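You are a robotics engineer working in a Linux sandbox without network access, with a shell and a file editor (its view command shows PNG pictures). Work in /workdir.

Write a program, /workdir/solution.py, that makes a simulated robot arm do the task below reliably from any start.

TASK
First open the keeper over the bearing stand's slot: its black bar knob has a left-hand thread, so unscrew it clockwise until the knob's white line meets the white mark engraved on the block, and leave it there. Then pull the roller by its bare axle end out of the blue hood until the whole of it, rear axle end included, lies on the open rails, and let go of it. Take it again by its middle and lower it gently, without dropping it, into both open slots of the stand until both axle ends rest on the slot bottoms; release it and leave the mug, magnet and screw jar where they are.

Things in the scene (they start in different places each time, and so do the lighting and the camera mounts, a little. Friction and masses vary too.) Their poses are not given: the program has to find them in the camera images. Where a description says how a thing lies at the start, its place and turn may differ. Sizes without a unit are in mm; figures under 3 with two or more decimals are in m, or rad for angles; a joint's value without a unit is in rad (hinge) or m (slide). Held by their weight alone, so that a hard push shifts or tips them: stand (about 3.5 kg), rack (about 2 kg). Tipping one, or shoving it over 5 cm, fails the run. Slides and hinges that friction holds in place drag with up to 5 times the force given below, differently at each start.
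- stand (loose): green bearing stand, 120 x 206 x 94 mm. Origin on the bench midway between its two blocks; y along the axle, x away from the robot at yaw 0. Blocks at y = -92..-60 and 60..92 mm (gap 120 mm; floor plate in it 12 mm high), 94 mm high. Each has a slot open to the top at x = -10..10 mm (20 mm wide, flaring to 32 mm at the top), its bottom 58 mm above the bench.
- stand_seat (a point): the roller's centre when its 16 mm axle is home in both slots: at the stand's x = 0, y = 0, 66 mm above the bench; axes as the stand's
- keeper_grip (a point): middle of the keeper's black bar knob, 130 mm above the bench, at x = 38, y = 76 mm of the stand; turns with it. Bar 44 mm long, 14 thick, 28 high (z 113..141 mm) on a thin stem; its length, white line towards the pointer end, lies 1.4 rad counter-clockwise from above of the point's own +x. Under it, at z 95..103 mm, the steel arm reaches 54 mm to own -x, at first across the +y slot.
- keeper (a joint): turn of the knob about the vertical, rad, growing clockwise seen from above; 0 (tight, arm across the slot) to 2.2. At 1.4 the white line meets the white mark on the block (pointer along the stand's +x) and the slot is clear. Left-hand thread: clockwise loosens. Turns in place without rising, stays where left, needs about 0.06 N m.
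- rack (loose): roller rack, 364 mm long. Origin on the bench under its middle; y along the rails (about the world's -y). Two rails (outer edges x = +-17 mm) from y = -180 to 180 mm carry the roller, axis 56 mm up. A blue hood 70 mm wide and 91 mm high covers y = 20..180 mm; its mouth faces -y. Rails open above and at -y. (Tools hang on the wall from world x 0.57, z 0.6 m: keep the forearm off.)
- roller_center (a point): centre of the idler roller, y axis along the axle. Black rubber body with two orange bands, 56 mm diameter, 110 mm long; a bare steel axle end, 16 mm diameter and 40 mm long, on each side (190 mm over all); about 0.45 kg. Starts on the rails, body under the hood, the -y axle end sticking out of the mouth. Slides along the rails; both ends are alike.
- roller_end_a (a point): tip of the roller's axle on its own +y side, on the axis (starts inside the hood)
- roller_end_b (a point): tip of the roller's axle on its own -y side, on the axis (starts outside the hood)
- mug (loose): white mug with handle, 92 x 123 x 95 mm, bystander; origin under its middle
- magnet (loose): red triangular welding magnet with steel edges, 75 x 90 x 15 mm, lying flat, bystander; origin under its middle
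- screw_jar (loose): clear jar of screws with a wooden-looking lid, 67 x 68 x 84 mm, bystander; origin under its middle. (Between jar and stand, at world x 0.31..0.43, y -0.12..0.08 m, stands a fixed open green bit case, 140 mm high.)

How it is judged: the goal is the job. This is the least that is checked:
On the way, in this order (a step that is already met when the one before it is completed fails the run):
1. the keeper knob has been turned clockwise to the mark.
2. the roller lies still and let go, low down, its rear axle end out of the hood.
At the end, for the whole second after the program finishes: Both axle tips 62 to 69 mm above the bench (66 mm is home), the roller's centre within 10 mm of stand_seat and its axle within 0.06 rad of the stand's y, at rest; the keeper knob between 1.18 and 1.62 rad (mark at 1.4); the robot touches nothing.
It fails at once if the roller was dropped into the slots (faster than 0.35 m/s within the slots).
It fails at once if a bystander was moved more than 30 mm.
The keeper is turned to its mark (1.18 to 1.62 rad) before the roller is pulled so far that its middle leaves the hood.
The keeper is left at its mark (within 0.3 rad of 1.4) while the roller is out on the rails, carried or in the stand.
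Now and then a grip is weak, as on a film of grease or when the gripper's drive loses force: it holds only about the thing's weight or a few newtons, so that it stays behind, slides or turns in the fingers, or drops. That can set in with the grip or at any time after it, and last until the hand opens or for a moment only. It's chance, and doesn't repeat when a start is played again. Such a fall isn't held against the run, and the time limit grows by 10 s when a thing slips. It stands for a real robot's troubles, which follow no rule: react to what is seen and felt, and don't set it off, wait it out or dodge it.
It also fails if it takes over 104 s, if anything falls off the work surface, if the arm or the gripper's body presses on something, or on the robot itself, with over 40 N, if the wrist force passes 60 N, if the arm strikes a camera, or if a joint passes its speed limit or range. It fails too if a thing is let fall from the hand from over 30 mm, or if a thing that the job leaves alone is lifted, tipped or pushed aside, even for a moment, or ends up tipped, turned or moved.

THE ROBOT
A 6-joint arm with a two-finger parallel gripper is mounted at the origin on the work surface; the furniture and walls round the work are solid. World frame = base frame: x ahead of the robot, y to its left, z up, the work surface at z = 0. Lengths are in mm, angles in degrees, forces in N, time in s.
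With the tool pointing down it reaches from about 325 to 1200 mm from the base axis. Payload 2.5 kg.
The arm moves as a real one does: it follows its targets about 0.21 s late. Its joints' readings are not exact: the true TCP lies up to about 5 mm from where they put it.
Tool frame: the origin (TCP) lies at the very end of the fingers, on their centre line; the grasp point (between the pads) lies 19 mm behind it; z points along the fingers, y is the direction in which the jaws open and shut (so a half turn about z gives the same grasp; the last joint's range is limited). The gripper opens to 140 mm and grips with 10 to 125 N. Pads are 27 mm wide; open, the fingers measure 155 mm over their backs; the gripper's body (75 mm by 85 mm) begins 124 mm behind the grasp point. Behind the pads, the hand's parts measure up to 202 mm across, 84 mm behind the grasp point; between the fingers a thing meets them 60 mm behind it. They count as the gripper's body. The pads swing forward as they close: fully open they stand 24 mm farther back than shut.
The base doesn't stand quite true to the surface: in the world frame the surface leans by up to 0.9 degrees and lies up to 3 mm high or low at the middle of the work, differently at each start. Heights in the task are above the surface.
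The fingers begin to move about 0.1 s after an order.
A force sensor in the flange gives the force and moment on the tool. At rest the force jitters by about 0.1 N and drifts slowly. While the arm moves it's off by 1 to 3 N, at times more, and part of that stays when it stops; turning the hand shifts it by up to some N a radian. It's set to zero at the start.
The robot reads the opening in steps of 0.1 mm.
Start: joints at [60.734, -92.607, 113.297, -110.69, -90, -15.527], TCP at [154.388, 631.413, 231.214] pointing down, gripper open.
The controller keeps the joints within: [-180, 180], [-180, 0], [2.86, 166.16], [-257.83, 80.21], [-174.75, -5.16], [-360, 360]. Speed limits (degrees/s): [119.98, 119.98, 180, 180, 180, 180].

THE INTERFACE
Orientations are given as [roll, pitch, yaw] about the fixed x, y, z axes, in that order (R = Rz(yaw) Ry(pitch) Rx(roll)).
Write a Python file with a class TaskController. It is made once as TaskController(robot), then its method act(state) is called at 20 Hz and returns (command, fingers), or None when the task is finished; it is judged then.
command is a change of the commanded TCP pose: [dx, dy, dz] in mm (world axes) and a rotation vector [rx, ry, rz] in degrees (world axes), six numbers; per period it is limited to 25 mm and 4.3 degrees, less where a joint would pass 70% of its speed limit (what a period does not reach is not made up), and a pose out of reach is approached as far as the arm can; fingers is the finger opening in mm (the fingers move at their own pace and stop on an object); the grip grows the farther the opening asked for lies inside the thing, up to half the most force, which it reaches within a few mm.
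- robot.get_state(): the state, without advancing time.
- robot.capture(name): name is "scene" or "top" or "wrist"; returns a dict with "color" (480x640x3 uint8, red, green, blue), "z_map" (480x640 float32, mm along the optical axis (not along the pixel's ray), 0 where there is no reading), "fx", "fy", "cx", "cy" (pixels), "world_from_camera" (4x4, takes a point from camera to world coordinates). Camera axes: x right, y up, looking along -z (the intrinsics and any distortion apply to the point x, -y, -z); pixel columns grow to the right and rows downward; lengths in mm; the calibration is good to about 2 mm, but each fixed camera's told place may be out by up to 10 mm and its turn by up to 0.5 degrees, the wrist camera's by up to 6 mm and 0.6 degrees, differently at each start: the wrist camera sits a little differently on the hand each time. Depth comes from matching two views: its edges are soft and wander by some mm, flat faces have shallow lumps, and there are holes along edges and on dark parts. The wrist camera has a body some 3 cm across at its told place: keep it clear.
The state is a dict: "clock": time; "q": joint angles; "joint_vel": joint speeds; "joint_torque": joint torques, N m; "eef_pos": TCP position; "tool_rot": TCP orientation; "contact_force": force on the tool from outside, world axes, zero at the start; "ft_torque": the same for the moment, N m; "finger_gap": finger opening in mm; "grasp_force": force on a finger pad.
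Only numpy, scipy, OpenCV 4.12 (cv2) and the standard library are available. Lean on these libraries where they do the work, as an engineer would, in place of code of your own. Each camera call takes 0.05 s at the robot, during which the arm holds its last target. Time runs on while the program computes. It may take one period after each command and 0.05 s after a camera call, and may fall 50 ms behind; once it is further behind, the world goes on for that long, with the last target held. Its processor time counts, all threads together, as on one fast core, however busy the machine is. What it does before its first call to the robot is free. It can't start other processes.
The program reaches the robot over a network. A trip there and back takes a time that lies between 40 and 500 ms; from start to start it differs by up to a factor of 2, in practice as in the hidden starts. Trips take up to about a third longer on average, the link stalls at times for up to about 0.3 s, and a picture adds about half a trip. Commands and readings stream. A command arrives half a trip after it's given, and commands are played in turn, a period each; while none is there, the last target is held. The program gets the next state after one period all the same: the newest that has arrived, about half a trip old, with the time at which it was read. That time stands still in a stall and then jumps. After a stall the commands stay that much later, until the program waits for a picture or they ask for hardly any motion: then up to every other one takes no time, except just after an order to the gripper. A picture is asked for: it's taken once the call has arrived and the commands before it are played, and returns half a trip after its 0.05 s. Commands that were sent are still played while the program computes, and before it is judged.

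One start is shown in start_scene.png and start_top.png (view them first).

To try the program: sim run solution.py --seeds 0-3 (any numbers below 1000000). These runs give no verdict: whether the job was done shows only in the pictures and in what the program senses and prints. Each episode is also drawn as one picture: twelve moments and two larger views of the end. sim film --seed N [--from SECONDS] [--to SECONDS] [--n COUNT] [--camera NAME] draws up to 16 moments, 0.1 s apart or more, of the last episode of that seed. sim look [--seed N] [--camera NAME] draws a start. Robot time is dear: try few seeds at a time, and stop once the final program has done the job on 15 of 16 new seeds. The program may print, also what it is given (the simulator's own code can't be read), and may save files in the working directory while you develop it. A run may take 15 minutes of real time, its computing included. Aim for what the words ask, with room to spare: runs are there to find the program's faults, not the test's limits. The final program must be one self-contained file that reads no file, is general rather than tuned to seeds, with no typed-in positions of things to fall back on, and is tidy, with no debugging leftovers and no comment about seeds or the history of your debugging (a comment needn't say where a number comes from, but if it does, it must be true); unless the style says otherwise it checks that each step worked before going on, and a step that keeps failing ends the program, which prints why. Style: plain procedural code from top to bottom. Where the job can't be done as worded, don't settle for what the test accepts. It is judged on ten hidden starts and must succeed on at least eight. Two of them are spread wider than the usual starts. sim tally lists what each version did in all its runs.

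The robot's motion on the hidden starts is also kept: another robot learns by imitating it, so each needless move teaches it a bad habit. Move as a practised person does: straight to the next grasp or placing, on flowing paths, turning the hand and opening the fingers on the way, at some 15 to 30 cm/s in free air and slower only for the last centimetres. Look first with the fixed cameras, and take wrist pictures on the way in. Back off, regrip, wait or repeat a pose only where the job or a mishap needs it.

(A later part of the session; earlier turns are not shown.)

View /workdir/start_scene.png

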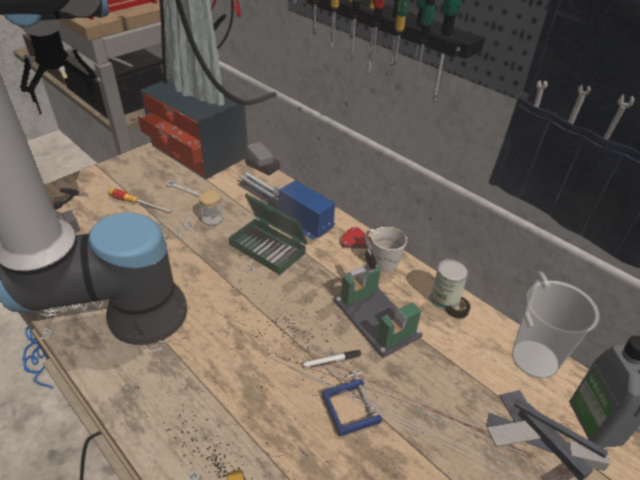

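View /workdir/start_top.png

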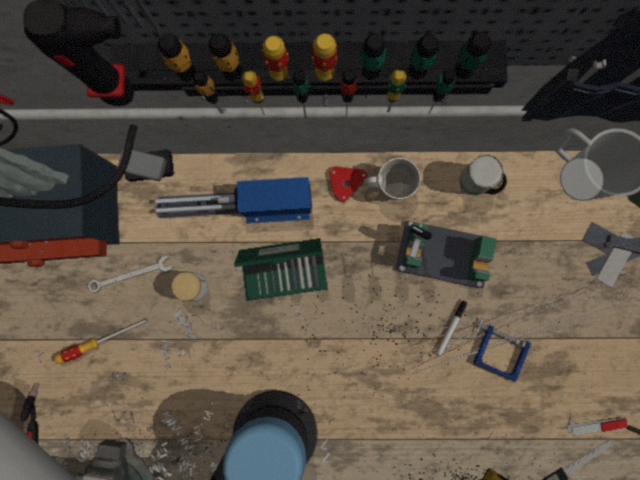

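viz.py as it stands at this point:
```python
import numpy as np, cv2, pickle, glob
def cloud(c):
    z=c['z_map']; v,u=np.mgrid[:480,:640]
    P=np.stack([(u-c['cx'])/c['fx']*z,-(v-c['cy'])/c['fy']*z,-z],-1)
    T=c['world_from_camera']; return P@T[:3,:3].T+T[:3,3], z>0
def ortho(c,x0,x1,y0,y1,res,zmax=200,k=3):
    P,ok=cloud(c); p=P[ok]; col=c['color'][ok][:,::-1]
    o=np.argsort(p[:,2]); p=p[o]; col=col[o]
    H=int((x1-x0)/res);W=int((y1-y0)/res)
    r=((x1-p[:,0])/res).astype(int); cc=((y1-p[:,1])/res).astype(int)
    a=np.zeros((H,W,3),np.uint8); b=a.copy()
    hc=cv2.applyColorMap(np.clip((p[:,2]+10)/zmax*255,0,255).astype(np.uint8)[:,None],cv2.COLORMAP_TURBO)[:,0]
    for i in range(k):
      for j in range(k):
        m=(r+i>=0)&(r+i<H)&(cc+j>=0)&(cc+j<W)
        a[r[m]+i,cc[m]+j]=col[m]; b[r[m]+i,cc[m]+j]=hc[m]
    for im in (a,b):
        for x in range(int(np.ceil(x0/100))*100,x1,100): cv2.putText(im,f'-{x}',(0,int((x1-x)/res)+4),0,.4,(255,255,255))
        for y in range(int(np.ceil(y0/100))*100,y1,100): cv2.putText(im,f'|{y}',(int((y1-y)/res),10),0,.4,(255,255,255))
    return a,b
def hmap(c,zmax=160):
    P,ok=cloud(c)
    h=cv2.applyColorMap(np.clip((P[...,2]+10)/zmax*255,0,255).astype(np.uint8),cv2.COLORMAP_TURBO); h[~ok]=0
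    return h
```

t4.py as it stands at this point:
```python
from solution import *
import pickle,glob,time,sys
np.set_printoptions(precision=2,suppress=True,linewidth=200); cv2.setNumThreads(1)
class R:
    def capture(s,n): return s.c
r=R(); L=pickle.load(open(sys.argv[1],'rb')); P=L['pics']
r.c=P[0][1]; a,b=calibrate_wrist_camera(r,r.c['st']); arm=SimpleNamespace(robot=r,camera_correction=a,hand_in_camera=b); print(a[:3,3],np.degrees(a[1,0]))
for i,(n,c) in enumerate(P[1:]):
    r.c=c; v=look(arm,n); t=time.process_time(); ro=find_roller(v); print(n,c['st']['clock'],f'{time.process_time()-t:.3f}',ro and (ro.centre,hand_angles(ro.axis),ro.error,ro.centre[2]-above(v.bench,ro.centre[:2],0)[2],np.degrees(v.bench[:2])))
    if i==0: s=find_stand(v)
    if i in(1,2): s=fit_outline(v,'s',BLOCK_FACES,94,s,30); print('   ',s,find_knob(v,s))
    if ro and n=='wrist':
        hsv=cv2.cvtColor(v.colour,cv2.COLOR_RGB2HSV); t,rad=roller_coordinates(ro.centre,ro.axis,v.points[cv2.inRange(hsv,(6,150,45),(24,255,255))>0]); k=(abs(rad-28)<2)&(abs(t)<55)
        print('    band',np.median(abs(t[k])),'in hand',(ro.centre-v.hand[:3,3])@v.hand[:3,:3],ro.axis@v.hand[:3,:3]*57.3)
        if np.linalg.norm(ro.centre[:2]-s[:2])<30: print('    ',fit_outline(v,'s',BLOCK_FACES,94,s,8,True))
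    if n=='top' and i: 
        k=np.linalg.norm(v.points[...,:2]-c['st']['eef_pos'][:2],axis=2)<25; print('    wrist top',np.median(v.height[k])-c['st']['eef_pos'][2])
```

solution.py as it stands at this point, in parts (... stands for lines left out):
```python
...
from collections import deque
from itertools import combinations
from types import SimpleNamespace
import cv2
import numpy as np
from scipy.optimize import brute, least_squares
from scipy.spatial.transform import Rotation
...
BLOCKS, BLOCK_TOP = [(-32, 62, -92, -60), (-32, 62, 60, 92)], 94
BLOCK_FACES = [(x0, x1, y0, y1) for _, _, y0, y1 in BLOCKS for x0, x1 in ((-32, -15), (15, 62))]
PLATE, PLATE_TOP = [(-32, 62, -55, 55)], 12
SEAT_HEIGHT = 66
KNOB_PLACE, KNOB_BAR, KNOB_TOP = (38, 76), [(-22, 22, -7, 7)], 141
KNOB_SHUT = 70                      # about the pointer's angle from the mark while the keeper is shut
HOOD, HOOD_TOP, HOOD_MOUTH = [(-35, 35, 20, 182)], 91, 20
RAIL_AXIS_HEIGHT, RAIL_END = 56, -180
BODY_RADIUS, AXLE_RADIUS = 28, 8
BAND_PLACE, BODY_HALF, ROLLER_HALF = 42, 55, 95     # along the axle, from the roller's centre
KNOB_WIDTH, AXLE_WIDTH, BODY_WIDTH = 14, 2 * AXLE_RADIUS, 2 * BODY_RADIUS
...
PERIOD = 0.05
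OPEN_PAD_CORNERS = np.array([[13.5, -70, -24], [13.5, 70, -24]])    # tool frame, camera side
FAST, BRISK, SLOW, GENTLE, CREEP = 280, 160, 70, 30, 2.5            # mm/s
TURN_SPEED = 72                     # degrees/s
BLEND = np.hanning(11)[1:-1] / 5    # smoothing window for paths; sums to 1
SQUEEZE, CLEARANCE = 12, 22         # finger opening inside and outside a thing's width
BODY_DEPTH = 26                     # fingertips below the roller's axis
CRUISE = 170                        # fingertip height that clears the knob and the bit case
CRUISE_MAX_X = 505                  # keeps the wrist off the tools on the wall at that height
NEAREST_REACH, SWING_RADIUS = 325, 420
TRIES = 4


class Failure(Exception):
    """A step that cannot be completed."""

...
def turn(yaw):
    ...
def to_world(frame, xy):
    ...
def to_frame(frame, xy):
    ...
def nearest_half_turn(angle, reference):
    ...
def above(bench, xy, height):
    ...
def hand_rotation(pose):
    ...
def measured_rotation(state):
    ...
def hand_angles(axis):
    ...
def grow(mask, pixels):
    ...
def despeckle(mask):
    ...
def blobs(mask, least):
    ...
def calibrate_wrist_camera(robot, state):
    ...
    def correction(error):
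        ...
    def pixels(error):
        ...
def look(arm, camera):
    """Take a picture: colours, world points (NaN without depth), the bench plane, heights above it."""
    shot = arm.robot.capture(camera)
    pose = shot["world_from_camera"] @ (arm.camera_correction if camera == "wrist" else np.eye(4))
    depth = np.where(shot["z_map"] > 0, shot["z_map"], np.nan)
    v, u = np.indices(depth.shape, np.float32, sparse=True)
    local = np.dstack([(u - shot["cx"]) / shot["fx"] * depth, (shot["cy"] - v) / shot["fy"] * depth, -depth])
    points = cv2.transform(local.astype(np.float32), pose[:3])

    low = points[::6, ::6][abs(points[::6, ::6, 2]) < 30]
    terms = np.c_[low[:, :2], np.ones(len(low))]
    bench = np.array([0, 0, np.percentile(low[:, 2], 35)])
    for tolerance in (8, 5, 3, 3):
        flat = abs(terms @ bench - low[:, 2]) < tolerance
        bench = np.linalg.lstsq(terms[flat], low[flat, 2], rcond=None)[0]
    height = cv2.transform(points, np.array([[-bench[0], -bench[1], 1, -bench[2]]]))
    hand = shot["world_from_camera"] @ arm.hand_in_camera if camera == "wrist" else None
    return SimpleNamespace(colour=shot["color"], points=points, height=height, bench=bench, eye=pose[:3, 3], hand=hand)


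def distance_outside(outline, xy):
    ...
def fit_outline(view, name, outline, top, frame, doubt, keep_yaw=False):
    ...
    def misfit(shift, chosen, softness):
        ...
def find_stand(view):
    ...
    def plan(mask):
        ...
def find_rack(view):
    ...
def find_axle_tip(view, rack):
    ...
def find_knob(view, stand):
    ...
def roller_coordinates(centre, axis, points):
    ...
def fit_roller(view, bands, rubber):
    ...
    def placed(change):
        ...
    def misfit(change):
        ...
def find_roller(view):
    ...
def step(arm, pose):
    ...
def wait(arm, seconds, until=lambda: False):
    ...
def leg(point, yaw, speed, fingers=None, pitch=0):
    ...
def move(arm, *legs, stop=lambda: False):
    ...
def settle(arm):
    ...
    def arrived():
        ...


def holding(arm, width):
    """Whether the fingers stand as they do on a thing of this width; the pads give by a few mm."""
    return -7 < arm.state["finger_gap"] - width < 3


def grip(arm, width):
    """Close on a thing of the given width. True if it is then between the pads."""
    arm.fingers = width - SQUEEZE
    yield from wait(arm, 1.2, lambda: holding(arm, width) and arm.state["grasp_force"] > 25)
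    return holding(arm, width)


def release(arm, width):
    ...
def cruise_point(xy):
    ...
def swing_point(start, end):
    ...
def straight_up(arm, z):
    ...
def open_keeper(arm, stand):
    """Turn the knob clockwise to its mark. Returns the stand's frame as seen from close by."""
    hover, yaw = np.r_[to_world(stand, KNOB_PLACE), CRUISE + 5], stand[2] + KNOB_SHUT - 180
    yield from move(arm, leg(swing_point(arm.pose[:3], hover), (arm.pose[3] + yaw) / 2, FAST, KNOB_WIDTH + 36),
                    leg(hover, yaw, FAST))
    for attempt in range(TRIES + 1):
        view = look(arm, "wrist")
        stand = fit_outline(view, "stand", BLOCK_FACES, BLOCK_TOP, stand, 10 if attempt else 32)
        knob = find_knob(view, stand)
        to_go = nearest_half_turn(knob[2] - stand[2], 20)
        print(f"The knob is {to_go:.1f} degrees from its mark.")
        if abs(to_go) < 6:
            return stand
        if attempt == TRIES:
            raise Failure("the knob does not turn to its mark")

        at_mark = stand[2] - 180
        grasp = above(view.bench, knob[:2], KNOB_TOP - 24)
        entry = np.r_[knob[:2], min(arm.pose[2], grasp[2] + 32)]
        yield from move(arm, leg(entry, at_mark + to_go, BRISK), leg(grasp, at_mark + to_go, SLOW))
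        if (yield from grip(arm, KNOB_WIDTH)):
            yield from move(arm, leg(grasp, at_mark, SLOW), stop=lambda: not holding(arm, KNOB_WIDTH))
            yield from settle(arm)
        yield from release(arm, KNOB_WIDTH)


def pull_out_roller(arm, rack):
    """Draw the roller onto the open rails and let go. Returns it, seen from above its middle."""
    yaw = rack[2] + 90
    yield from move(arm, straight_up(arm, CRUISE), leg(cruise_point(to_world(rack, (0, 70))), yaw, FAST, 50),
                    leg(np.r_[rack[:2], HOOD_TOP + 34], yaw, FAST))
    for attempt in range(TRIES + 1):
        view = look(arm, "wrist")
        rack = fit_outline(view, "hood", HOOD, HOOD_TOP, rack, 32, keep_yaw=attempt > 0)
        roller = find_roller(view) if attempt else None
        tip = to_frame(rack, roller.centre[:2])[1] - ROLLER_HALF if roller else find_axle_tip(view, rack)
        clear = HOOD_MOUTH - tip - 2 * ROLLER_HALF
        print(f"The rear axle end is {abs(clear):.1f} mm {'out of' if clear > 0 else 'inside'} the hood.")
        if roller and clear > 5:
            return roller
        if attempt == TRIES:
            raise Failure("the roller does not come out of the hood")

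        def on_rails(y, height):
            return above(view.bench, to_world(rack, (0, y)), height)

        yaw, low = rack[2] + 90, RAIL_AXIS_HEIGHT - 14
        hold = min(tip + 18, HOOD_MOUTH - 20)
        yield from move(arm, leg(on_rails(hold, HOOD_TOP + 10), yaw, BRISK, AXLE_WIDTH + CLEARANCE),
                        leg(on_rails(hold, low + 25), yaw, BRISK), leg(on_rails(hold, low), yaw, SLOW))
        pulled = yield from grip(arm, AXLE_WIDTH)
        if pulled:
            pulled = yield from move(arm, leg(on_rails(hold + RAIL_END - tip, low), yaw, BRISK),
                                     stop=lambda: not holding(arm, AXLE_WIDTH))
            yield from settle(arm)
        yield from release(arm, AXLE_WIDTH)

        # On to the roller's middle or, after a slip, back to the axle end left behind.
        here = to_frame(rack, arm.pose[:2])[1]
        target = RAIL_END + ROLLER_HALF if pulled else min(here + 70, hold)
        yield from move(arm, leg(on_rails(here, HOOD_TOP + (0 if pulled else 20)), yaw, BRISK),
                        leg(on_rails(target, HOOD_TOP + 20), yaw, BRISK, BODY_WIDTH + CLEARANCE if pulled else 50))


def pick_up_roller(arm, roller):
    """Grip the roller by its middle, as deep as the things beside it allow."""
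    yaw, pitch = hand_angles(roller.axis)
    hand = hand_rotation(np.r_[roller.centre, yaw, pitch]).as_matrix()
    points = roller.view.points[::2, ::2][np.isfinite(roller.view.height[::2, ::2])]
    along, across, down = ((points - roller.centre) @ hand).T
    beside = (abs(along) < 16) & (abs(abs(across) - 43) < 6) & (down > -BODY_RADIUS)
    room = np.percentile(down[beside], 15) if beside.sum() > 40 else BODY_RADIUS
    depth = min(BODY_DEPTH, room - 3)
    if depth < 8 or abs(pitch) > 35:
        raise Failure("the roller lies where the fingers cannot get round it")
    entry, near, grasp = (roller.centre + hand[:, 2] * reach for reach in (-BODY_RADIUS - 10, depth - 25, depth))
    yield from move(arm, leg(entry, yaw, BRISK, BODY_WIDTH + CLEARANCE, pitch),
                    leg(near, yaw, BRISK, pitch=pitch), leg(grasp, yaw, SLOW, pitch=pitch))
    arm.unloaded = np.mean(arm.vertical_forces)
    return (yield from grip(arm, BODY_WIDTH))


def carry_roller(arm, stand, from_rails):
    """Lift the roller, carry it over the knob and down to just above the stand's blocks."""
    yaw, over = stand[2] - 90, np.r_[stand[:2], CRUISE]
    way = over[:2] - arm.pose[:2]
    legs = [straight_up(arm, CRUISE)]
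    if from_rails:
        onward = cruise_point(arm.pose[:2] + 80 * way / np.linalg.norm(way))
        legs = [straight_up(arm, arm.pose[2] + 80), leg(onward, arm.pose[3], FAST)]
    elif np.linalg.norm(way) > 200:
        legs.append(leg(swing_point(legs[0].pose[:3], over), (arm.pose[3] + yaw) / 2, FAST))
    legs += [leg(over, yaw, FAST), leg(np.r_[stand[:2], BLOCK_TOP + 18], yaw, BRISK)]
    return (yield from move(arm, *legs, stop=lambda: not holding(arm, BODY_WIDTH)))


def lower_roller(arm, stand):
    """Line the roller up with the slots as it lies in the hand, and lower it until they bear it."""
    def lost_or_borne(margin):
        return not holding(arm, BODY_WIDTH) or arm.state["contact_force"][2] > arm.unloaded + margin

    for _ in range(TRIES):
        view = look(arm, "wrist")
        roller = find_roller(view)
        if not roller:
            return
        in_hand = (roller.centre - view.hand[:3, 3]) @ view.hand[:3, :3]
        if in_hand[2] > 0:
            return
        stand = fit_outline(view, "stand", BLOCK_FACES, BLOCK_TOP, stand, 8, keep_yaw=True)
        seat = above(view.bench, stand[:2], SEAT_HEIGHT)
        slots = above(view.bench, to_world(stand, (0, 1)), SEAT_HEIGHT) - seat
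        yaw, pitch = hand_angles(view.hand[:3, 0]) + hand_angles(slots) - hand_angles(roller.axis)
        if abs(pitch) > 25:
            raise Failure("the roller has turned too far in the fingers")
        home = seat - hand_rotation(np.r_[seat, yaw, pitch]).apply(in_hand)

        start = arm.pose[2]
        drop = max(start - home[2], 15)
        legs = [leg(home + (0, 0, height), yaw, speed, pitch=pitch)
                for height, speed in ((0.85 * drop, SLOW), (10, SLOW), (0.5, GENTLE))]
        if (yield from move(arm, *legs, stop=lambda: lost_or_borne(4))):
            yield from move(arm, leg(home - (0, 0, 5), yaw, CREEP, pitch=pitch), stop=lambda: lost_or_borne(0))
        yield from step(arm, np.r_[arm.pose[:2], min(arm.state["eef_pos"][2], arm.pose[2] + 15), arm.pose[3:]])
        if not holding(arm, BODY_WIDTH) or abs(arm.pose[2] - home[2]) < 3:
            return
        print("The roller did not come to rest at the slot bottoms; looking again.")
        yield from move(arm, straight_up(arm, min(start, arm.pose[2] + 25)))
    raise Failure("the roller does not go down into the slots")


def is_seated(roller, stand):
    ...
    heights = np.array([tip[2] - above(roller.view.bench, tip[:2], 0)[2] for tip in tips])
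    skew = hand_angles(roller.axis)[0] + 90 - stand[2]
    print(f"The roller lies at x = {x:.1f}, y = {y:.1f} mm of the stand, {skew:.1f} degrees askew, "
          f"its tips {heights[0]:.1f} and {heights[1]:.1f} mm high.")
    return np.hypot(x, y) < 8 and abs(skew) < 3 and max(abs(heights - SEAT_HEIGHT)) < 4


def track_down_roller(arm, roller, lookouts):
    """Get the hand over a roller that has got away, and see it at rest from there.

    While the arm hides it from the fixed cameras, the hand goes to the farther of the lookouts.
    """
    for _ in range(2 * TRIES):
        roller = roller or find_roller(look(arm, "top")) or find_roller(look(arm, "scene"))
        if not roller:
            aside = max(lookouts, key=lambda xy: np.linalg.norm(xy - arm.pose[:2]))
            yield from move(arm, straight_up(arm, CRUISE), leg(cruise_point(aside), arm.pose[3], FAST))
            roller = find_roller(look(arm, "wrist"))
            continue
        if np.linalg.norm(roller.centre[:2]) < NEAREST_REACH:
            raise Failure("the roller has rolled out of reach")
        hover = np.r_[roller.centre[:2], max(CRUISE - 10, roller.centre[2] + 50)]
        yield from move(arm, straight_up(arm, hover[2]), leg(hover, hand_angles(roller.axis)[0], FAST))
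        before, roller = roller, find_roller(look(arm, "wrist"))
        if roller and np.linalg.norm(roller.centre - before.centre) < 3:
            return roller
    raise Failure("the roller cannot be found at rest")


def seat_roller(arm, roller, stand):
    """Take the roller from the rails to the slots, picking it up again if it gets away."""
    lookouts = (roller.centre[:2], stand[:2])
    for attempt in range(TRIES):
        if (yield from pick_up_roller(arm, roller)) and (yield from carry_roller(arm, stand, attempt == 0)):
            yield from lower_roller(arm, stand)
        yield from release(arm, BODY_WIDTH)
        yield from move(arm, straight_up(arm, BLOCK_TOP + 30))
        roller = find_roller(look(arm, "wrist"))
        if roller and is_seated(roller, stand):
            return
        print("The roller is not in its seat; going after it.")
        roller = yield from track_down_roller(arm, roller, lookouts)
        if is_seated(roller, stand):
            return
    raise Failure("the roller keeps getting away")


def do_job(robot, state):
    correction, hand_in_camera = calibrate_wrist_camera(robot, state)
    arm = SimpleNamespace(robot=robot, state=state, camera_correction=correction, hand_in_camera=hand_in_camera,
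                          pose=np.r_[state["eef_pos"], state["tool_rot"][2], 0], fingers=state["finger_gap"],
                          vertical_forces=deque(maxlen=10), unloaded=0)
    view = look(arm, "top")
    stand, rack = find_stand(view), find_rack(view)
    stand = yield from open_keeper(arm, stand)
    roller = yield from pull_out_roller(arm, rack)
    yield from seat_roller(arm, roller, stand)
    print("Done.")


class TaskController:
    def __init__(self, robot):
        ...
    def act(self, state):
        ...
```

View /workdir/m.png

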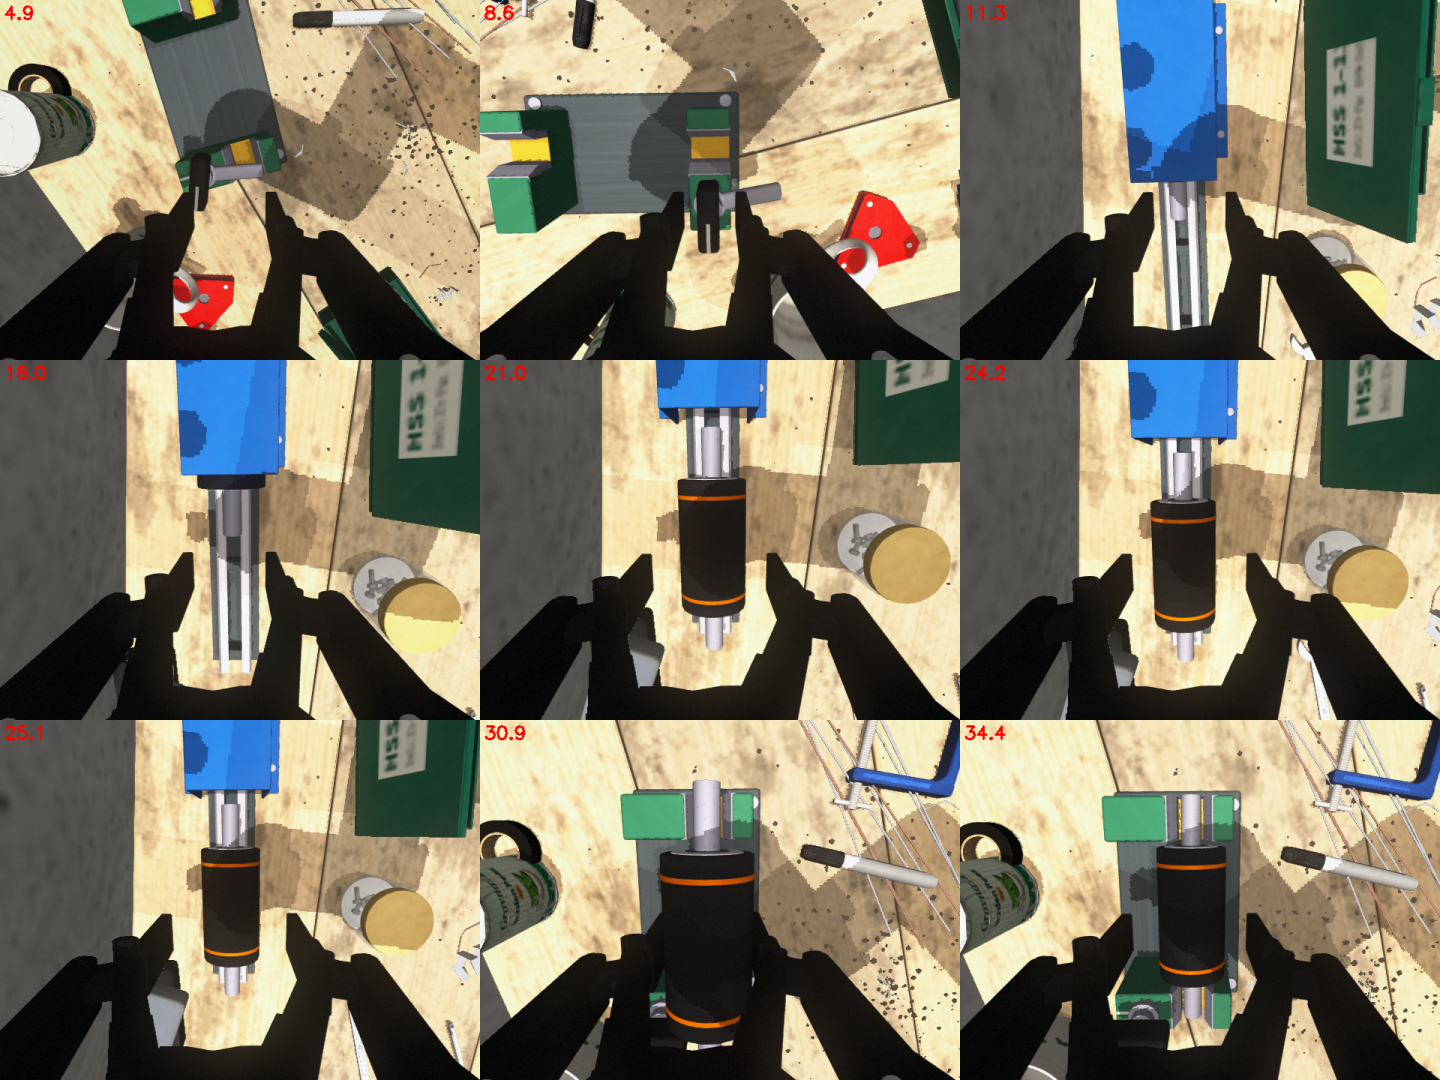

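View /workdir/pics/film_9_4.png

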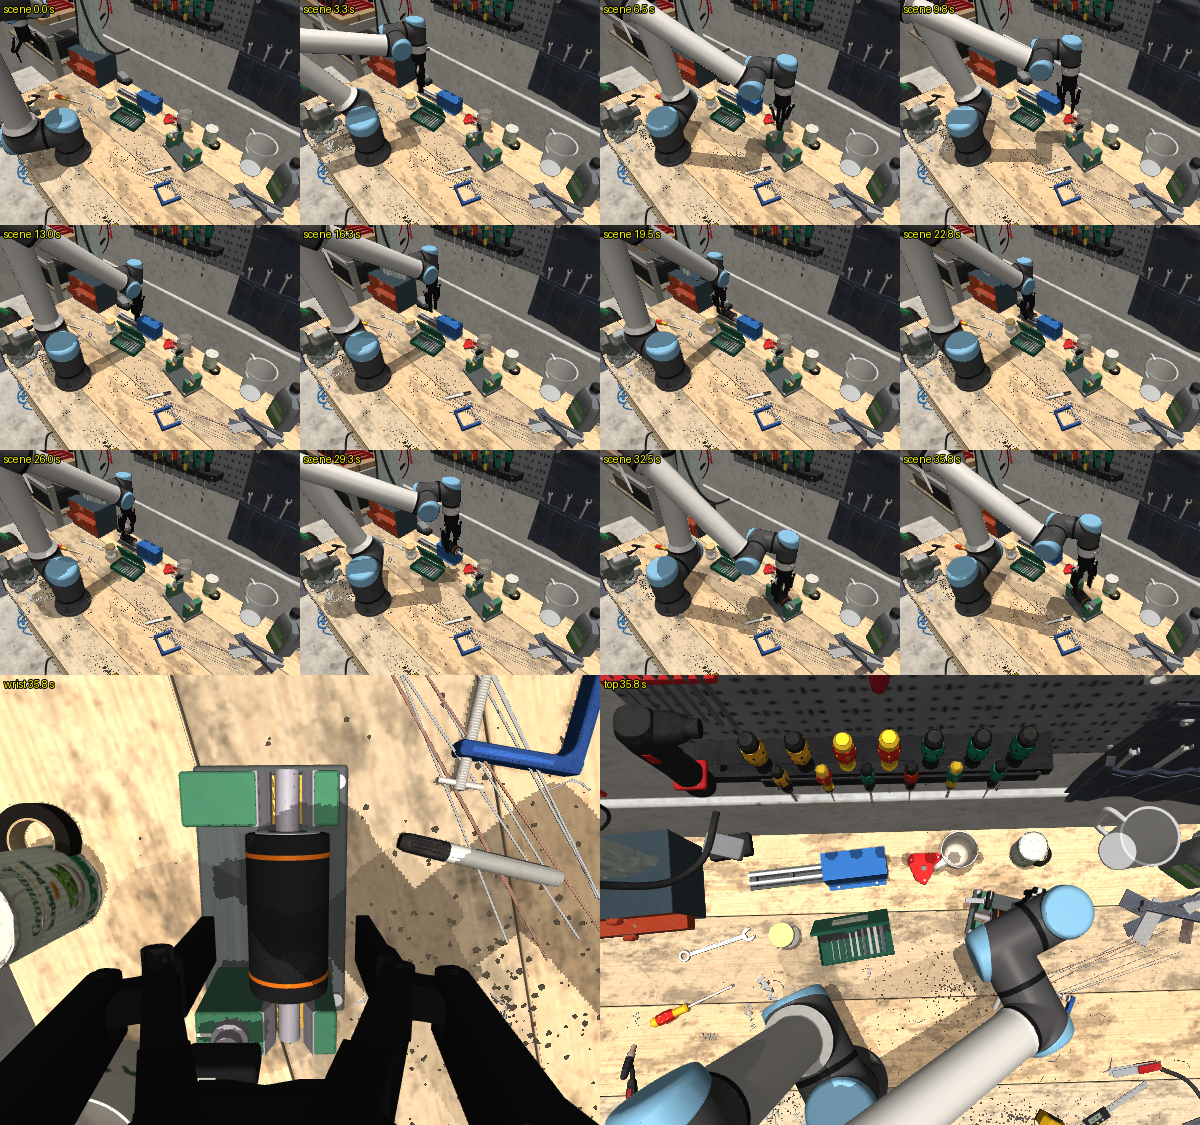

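```bash
cd /workdir; python3 - <<'E'
s=open('solution.py').read()
def rep(a,b):
    global s
    assert s.count(a)==1,(s.count(a),a); s=s.replace(a,b)
rep("CRUISE = 170  ","CRUISE = 182  ")
rep("KNOB_PLACE), CRUISE + 5]","KNOB_PLACE), KNOB_TOP + 36]")
rep("FAST, KNOB_WIDTH + 36),","FAST, 80),")
rep("leg(entry, at_mark + to_go, BRISK), leg(grasp, at_mark + to_go, SLOW))","leg(entry, at_mark + to_go, BRISK),\n                        leg(grasp, at_mark + to_go, SLOW, KNOB_WIDTH + 1.5 * CLEARANCE))")
rep("(0, 70))), yaw, FAST, 50),","(0, 70))), yaw, FAST),")
rep("BRISK, BODY_WIDTH + CLEARANCE if pulled else 50))","BRISK, BODY_WIDTH + CLEARANCE if pulled else None))")
rep('''    stand, rack = find_stand(view), find_rack(view)
    stand = yield from open_keeper(arm, stand)
''','''    rough_stand, rack = find_stand(view), find_rack(view)
    stand = yield from open_keeper(arm, rough_stand)
    rack[:2] += (stand - rough_stand)[:2]       # the top camera's error is much the same at both
''')
rep('''    shot = arm.robot.capture(camera)
''','''    shot = arm.robot.capture(camera)
    arm.state = arm.robot.get_state()
''')
rep("stop=lambda: not holding(arm, AXLE_WIDTH))","stop=lambda: not firm(arm, AXLE_WIDTH))")
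rep("min(here + 70, hold)","min(here + 50, hold)")
rep('''def grip(arm''','''def firm(arm, width, force=25):
    return holding(arm, width) and arm.state["grasp_force"] > force


def grip(arm''')
rep('''lambda: holding(arm, width) and arm.state["grasp_force"] > 25)''','''lambda: firm(arm, width, 40))''')
rep('''        if not roller:
            return
        in_hand = (roller.centre - view.hand[:3, 3]) @ view.hand[:3, :3]
        if in_hand[2] > 0:
            return
''','''        if not holding(arm, BODY_WIDTH):
            return
        if not roller:
            continue
        in_hand = (roller.centre - view.hand[:3, 3]) @ view.hand[:3, :3]
''')
rep('''        slots = above(''','''        if roller.centre[2] < seat[2] + 1.5:
            return
        slots = above(''')
rep('''        start = arm.pose[2]
        drop = max(start - home[2], 15)
''','''        drop = max(arm.pose[2] - home[2], 2)
''')
rep("(10, SLOW), (0.5, GENTLE))]","(min(10, drop / 2), SLOW), (0.3, GENTLE))]")
rep("straight_up(arm, min(start, arm.pose[2] + 25)))","straight_up(arm, arm.pose[2] + 10))")
rep('"the roller does not go down into the slots"','"the roller cannot be lined up and lowered into the slots"')
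rep('''        if np.linalg.norm(roller.centre[:2]) < NEAREST_REACH:
            raise Failure("the roller has rolled out of reach")
        hover = np.r_[roller.centre[:2], max(CRUISE - 10, roller.centre[2] + 50)]
        yield from move(arm, straight_up(arm, hover[2]), leg(hover, hand_angles(roller.axis)[0], FAST))
''','''        if np.linalg.norm(roller.centre[:2]) < NEAREST_REACH or roller.centre[0] > WALL_MAX_X:
            raise Failure("the roller has rolled out of reach")
        hover, yaw = np.r_[roller.centre[:2], max(KNOB_TOP + 20, roller.centre[2] + 50)], hand_angles(roller.axis)[0]
        if np.linalg.norm(hover[:2] - arm.pose[:2]) > 35 or abs(yaw - arm.pose[3]) > 15:
            yield from move(arm, straight_up(arm, hover[2]), leg(hover, yaw, FAST))
''')
rep("NEAREST_REACH, SWING","WALL_MAX_X = 570                    # keeps the open hand off the wall itself\nNEAREST_REACH, SWING")
rep('''    for attempt in range(TRIES):
        if (yield from pick_up_roller(arm, roller)) and (yield from carry_roller(arm, stand, attempt == 0)):''','''    on_rails = roller.centre
    for _ in range(TRIES):
        from_rails = np.linalg.norm(roller.centre - on_rails) < 15
        if (yield from pick_up_roller(arm, roller)) and (yield from carry_roller(arm, stand, from_rails)):''')
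rep("    lookouts = (roller.centre[:2], stand[:2])\n","")
rep("track_down_roller(arm, roller, lookouts)\n        if","track_down_roller(arm, roller, (on_rails[:2], stand[:2]))\n        if")
open('solution.py','w').write(s)
E
cat > inject.py <<'E'

# development only: let the roller go once in mid-carry, to exercise the recovery
_TL=TaskController
class TaskController(_TL):
    left=6
    def act(s,st):
        o=_TL.act(s,st)
        y=[40,-110,-230][int(abs(s.L['pics'][1][1]['world_from_camera'][0,3])*100)%3]
        if o and s.left and (s.left<6 or (o[1]==44 and st['eef_pos'][1]<y+80)):
            if s.left==6: print('INJECT',y,st['clock'])
            s.left-=1; return o[0],(58.5 if s.left else o[1])
        return o
E
cat solution.py logger.py inject.py > dev_drop.py; sim run dev_drop.py --seeds 6-8
```

```text
seed 6: ran (35.33 s, 0.21 s of it while the program computed)
  peaks (forces smoothed over 0.04 s; joint_speed as a share of its limit): {'wrist_N': 25.77, 'joint_speed': 0.39}
  printed:
    The knob is 64.0 degrees from its mark.
    The knob is -0.6 degrees from its mark.
    The rear axle end is 137.2 mm inside the hood.
    The rear axle end is 9.9 mm out of the hood.
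    INJECT -230 21.0417
    The roller is not in its seat; going after it.
    The roller lies at x = -50.9, y = 149.7 mm of the stand, 59.7 degrees askew, its tips 27.7 and 27.6 mm high.
    The roller lies at x = 0.3, y = -2.2 mm of the stand, 0.1 degrees askew, its tips 65.6 and 65.6 mm high.
    Done.
    /workdir/data/run_14856_32768.pkl 33.6583
seed 7: ran (24.06 s, 0.24 s of it while the program computed)
  peaks (forces smoothed over 0.04 s; joint_speed as a share of its limit): {'wrist_N': 18.6, 'joint_speed': 0.4}
  printed:
    The knob is 75.8 degrees from its mark.
    The knob is -0.5 degrees from its mark.
    The rear axle end is 145.9 mm inside the hood.
    The rear axle end is 10.4 mm out of the hood.
    INJECT -110 19.85
    The roller lies at x = 49.6, y = 294.9 mm of the stand, 5.6 degrees askew, its tips 20.9 and 49.8 mm high.
    The roller is not in its seat; going after it.
    The roller lies at x = 49.1, y = 294.5 mm of the stand, 6.6 degrees askew, its tips 21.3 and 49.6 mm high.
    Stopped: the roller lies where the fingers cannot get round it.
    /workdir/data/run_14839_31807.pkl 22.425
seed 8: ran (24.32 s, 0.28 s of it while the program computed)
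  peaks (forces smoothed over 0.04 s; joint_speed as a share of its limit): {'wrist_N': 17.99, 'joint_speed': 0.4}
  printed:
    The knob is 63.3 degrees from its mark.
    The knob is 0.9 degrees from its mark.
    The rear axle end is 142.3 mm inside the hood.
    The rear axle end is 9.5 mm out of the hood.
    INJECT 40 19.0417
    The roller is not in its seat; going after it.
    The roller lies at x = 149.8, y = 458.1 mm of the stand, -3.5 degrees askew, its tips 27.8 and 27.9 mm high.
    Stopped: the roller lies where the fingers cannot get round it.
    /workdir/data/run_14845_31254.pkl 22.475
seed 6 drawn, picture: /workdir/pics/film_12_6.png
seed 7 drawn, picture: /workdir/pics/film_12_7.png
seed 8 drawn, picture: /workdir/pics/film_12_8.png
3 run
```

```bash
cd /workdir; python3 -c "
from viz import *
rows=[]
for f in ('14856_32768','14839_31807','14845_31254'):
    P=pickle.load(open(f'data/run_{f}.pkl','rb'))['pics']; print([(n,round(c['st']['clock'],1)) for n,c in P[6:]])
    w=[c for n,c in P if n=='wrist']; c=w[-3] if f[4]=='6' else w[-1]; t=[c for n,c in P if n=='top'][-1]
    rows.append(np.hstack([c['color'][...,::-1],hmap(c),t['color'][...,::-1]]))
cv2.imwrite('m.png',cv2.resize(np.vstack(rows),None,fx=.8,fy=.8))
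"; sim tally; python3 t4.py data/run_14845_31254.pkl | tail -12
```

View /workdir/m.png

```text
[('wrist', 22.9), ('top', 23.1), ('wrist', 24.8), ('wrist', 25.0), ('wrist', 30.0), ('wrist', 34.0)]
[('wrist', 21.4), ('wrist', 22.7)]
[('wrist', 21.0), ('top', 21.2), ('wrist', 22.7), ('wrist', 22.9)]
version 1, probe0.py: 2 runs, on seeds 0-1; peak wrist force 0 N, highest fall 0 mm, largest shift of a thing to be left alone 0 mm
version 2, probe1.py: 2 runs, on seeds 0-1; peak wrist force 1 N, highest fall 0 mm, largest shift of a thing to be left alone 0 mm
version 3, dev.py: 1 runs, on seeds 2; peak wrist force 17 N, highest fall 0 mm, largest shift of a thing to be left alone 0 mm
version 4, dev.py: 4 runs, on seeds 2-5; peak wrist force 24 N, highest fall 0 mm, largest shift of a thing to be left alone 0 mm
version 5, dev_drop.py: 3 runs, on seeds 6-8; peak wrist force 26 N, highest fall 126 mm, largest shift of a thing to be left alone 0 mm
The program as it stands hasn't run.
[ 1.96  1.86 -1.81] 0.41483952521664014
Traceback (most recent call last):
  File "/workdir/t4.py", line 9, in <module>
    r.c=c; v=look(arm,n); t=time.process_time(); ro=find_roller(v); print(n,c['st']['clock'],f'{time.process_time()-t:.3f}',ro and (ro.centre,hand_angles(ro.axis),ro.error,ro.centre[2]-above(v.bench,ro.centre[:2],0)[2],np.degrees(v.bench[:2])))
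             ~~~~^^^^^^^
  File "/workdir/solution.py", line 143, in look
    arm.state = arm.robot.get_state()
                ^^^^^^^^^^^^^^^^^^^
AttributeError: 'R' object has no attribute 'get_state'
```

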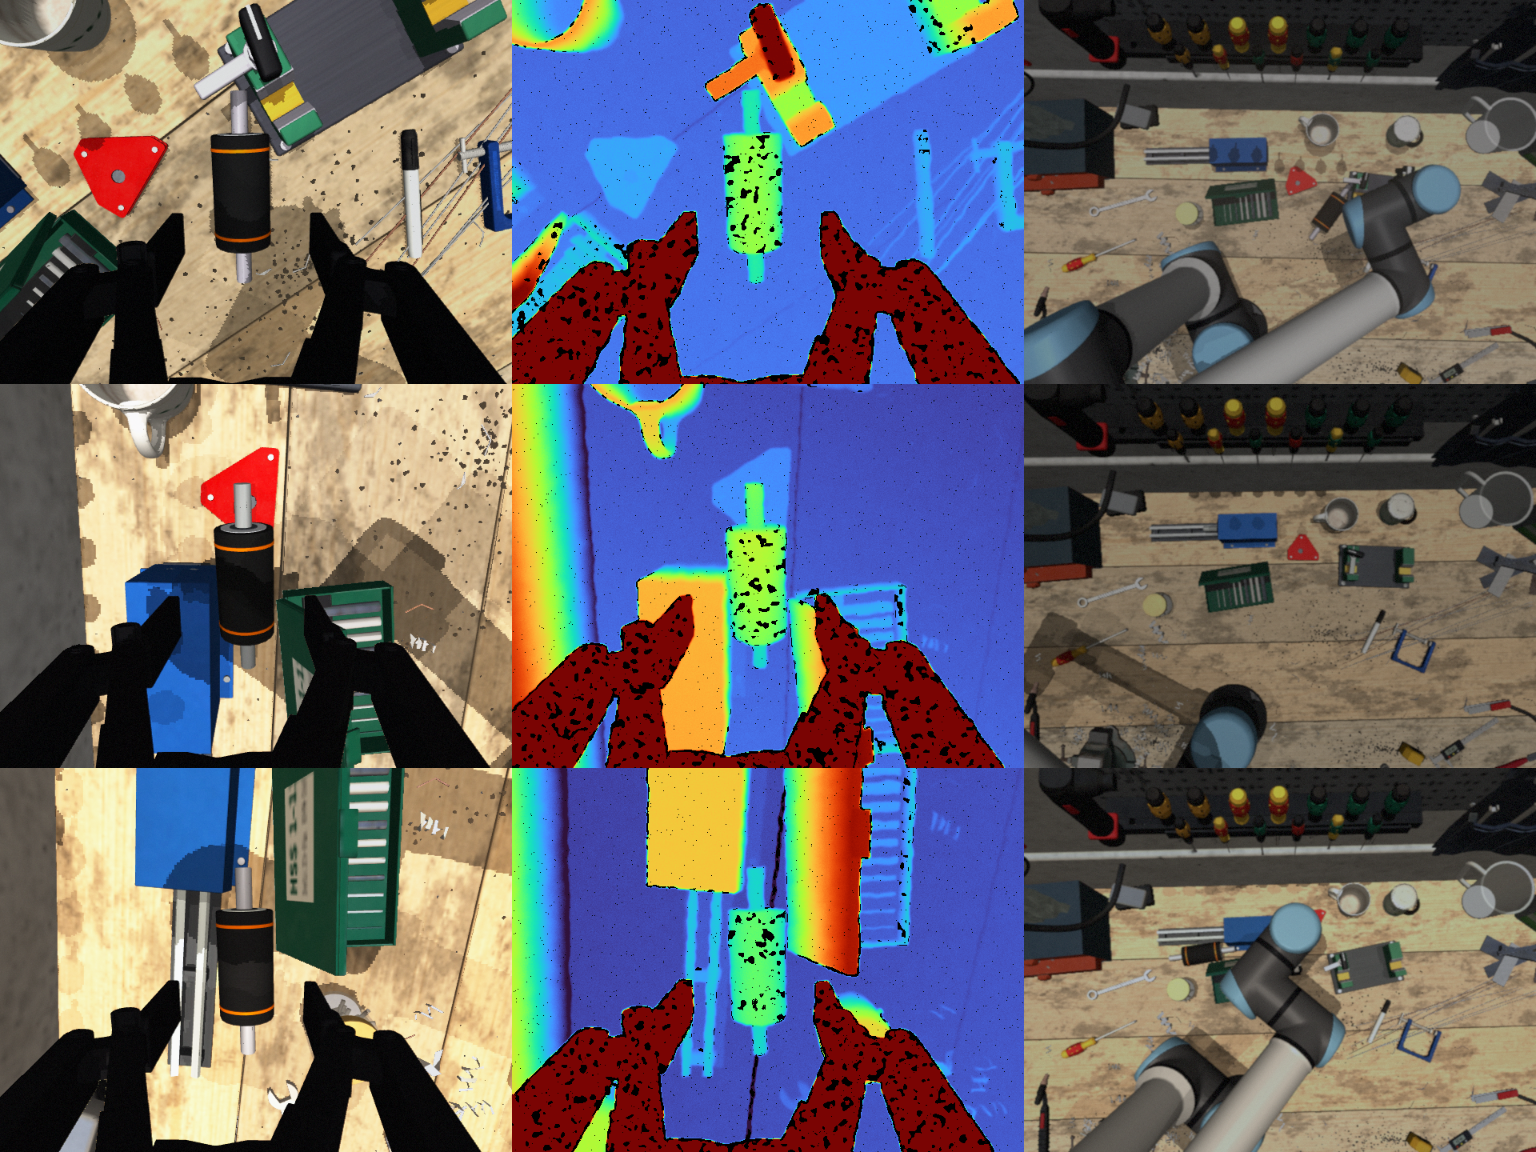

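```bash
cd /workdir; grep -c lay_back solution.py; python3 - <<'E'
s=open('solution.py').read()
def rep(a,b):
    global s
    assert s.count(a)==1,(s.count(a),a); s=s.replace(a,b)
a=s.index("def pick_up_roller"); b=s.index("def carry_roller")
s=s[:a]+'''def surroundings(roller):
    """What was seen below the hand, measured from the roller's centre: along it, across it and down."""
    points = roller.view.points[::2, ::2]
    points = points[points[..., 2] < roller.view.hand[2, 3] - 10]
    return hand_rotation(np.r_[roller.centre, hand_angles(roller.axis)]).inv().apply(points - roller.centre).T


def free_depth(roller):
    """How far below the axis the fingertips can go on either side of the roller's middle."""
    along, across, down = surroundings(roller)
    beside = (abs(along) < 16) & (abs(abs(across) - 43) < 6)
    return min(BODY_DEPTH, np.percentile(down[beside], 15) - 3) if beside.sum() > 40 else BODY_DEPTH


def take_roller(arm, roller, place, depth, width):
    """Come down on the roller and grip it at a place along its axis, the fingertips depth below it."""
    yaw, pitch = hand_angles(roller.axis)
    hand = hand_rotation(np.r_[roller.centre, yaw, pitch])
    entry, near, grasp = roller.centre + hand.apply([(place, 0, z) for z in (-BODY_RADIUS - 10, depth - 25, depth)])
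    yield from move(arm, leg(entry, yaw, BRISK, width + CLEARANCE, pitch),
                    leg(near, yaw, BRISK, pitch=pitch), leg(grasp, yaw, SLOW, pitch=pitch))
    arm.unloaded = np.mean(arm.vertical_forces)
    return (yield from grip(arm, width))


def set_down(arm, home, yaw, pitch, width):
    """Lower the hand towards home until the roller's weight is borne, or the roller is lost."""
    def lost_or_borne(margin):
        return not holding(arm, width) or arm.state["contact_force"][2] > arm.unloaded + margin

    drop = max(arm.pose[2] - home[2], 2)
    legs = [leg(home + (0, 0, height), yaw, speed, pitch=pitch)
            for height, speed in ((0.85 * drop, SLOW), (min(10, drop / 2), SLOW), (0.3, GENTLE))]
    if (yield from move(arm, *legs, stop=lambda: lost_or_borne(4))):
        yield from move(arm, leg(home - (0, 0, 5), yaw, CREEP, pitch=pitch), stop=lambda: lost_or_borne(0))
    # The target runs ahead of the arm: bring it back so that the arm does not go on pressing.
    yield from step(arm, np.r_[arm.pose[:2], min(arm.state["eef_pos"][2], arm.pose[2] + 15), arm.pose[3:]])


def lay_back_on_rails(arm, roller, on_rails):
    """Lift a hemmed-in roller by its freer axle end and put it where it lay on the rails."""
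    along, across, down = surroundings(roller)
    reach, depth = ROLLER_HALF - 20, 12
    in_the_way = (abs(across) > 14) & (abs(across) < np.where(down < -40, 75, 30)) & (down < depth)
    blocked, place = min((np.sum(in_the_way & (abs(along - end) < 15)), end) for end in (-reach, reach))
    if blocked > 60:
        raise Failure("the roller lies where the fingers cannot get round it")
    end = roller.centre + hand_rotation(np.r_[roller.centre, hand_angles(roller.axis)]).apply((place, 0, 0))
    yield from move(arm, leg(np.r_[end[:2], arm.pose[2]], arm.pose[3], BRISK, AXLE_WIDTH + CLEARANCE))
    if not (yield from take_roller(arm, roller, place, depth, AXLE_WIDTH)):
        return
    yaw, pitch = hand_angles(on_rails.axis)
    home = on_rails.centre + hand_rotation(np.r_[on_rails.centre, yaw, pitch]).apply((place, 0, depth))
    high = HOOD_TOP + 50
    if (yield from move(arm, straight_up(arm, high), leg(np.r_[home[:2], high], yaw, BRISK, pitch=pitch),
                        stop=lambda: not holding(arm, AXLE_WIDTH))):
        yield from set_down(arm, home, yaw, pitch, AXLE_WIDTH)


'''+s[b:]
rep('''    def lost_or_borne(margin):
        return not holding(arm, BODY_WIDTH) or arm.state["contact_force"][2] > arm.unloaded + margin

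''','')
a=s.index("\n        drop = max(arm.pose[2]"); b=s.index("        if not holding(arm, BODY_WIDTH) or abs(arm.pose[2]")
s=s[:a]+"        yield from set_down(arm, home, yaw, pitch, BODY_WIDTH)\n"+s[b:]
a=s.index("    on_rails = roller.centre\n"); b=s.index("        roller = find_roller(look(arm, \"wrist\"))\n        if roller and is_seated")
s=s[:a]+'''    on_rails = roller
    for _ in range(TRIES + 1):
        from_rails = np.linalg.norm(roller.centre - on_rails.centre) < 15
        depth = BODY_DEPTH if from_rails else free_depth(roller)
        if abs(hand_angles(roller.axis)[1]) > 35:
            raise Failure("the roller stands too steeply to be picked up")
        if depth < 8:
            yield from lay_back_on_rails(arm, roller, on_rails)
            yield from release(arm, AXLE_WIDTH)
        else:
            taken = yield from take_roller(arm, roller, 0, depth, BODY_WIDTH)
            if taken and (yield from carry_roller(arm, stand, from_rails)):
                yield from lower_roller(arm, stand)
            yield from release(arm, BODY_WIDTH)
        yield from move(arm, straight_up(arm, BLOCK_TOP + 30))
'''+s[b:]
rep("(on_rails[:2], stand[:2])","(on_rails.centre[:2], stand[:2])")
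open('solution.py','w').write(s)
E
sed -i 's/    def capture(s,n): return s.c/&\n    def get_state(s): return s.c["st"]/' t4.py
python3 - <<'E'
from solution import *
import pickle
class R:
    def capture(s,n): return s.c
    def get_state(s): return s.c['st']
r=R()
for f,i in (('14856_32768',-3),('14839_31807',-1),('14845_31254',-1),('88726_34298',6),('88726_34298',7)):
    P=pickle.load(open(f'data/run_{f}.pkl','rb'))['pics']; r.c=P[0][1]; a,b=calibrate_wrist_camera(r,r.c['st']); arm=SimpleNamespace(robot=r,camera_correction=a,hand_in_camera=b)
    r.c=P[i][1]; ro=find_roller(look(arm,'wrist')); al,ac,d=surroundings(ro)
    w=(abs(ac)>14)&(abs(ac)<np.where(d<-40,75,30))&(d<12)
    print(f,free_depth(ro),[np.sum(w&(abs(al-e)<15)) for e in(-75,75)])
E
cat solution.py logger.py inject.py > dev_drop.py; sim run dev_drop.py --seeds 7-8
```

```text
0
14856_32768 23.867644856367466 [np.int64(10), np.int64(533)]
14839_31807 -60.720375530093236 [np.int64(801), np.int64(0)]
14845_31254 -6.094269339442987 [np.int64(7), np.int64(1456)]
88726_34298 26 [np.int64(7), np.int64(0)]
88726_34298 26 [np.int64(10), np.int64(0)]
seed 7: ran (47.82 s, 0.24 s of it while the program computed)
  peaks (forces smoothed over 0.04 s; joint_speed as a share of its limit): {'wrist_N': 21.79, 'joint_speed': 0.4}
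  printed:
    The knob is 75.8 degrees from its mark.
    The knob is -0.6 degrees from its mark.
    The rear axle end is 145.4 mm inside the hood.
    The rear axle end is 9.9 mm out of the hood.
    The roller lies at x = 94.7, y = 550.5 mm of the stand, 3.6 degrees askew, its tips 55.4 and 55.8 mm high.
    The roller is not in its seat; going after it.
    The roller lies at x = 94.7, y = 550.5 mm of the stand, 3.6 degrees askew, its tips 55.2 and 56.1 mm high.
    INJECT -110 23.525
    The roller is not in its seat; going after it.
    The roller lies at x = 50.7, y = 270.1 mm of the stand, 8.2 degrees askew, its tips 20.2 and 53.0 mm high.
    The roller lies at x = 94.3, y = 551.4 mm of the stand, 3.9 degrees askew, its tips 56.0 and 55.4 mm high.
    The roller is not in its seat; going after it.
    The roller lies at x = 94.1, y = 552.0 mm of the stand, 3.9 degrees askew, its tips 55.8 and 55.5 mm high.
    The roller lies at x = -1.3, y = -0.5 mm of the stand, -0.1 degrees askew, its tips 65.6 and 65.6 mm high.
    Done.
    /workdir/data/run_15494_31807.pkl 46.1667
seed 8: ran (42.68 s, 0.22 s of it while the program computed)
  peaks (forces smoothed over 0.04 s; joint_speed as a share of its limit): {'wrist_N': 19.65, 'joint_speed': 0.4}
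  printed:
    The knob is 63.3 degrees from its mark.
    The knob is 0.6 degrees from its mark.
    The rear axle end is 142.5 mm inside the hood.
    The rear axle end is 9.6 mm out of the hood.
    INJECT 40 18.8
    The roller is not in its seat; going after it.
    The roller lies at x = 158.2, y = 457.4 mm of the stand, -5.1 degrees askew, its tips 27.9 and 27.6 mm high.
    The roller lies at x = 214.3, y = 479.1 mm of the stand, -9.6 degrees askew, its tips 56.0 and 55.8 mm high.
    The roller is not in its seat; going after it.
    The roller lies at x = 213.9, y = 479.4 mm of the stand, -9.5 degrees askew, its tips 56.2 and 55.8 mm high.
    The roller lies at x = -0.9, y = -0.6 mm of the stand, -0.2 degrees askew, its tips 65.9 and 65.9 mm high.
    Done.
    /workdir/data/run_15476_31254.pkl 40.95
seed 7 drawn, picture: /workdir/pics/film_14_7.png
seed 8 drawn, picture: /workdir/pics/film_14_8.png
2 run
```

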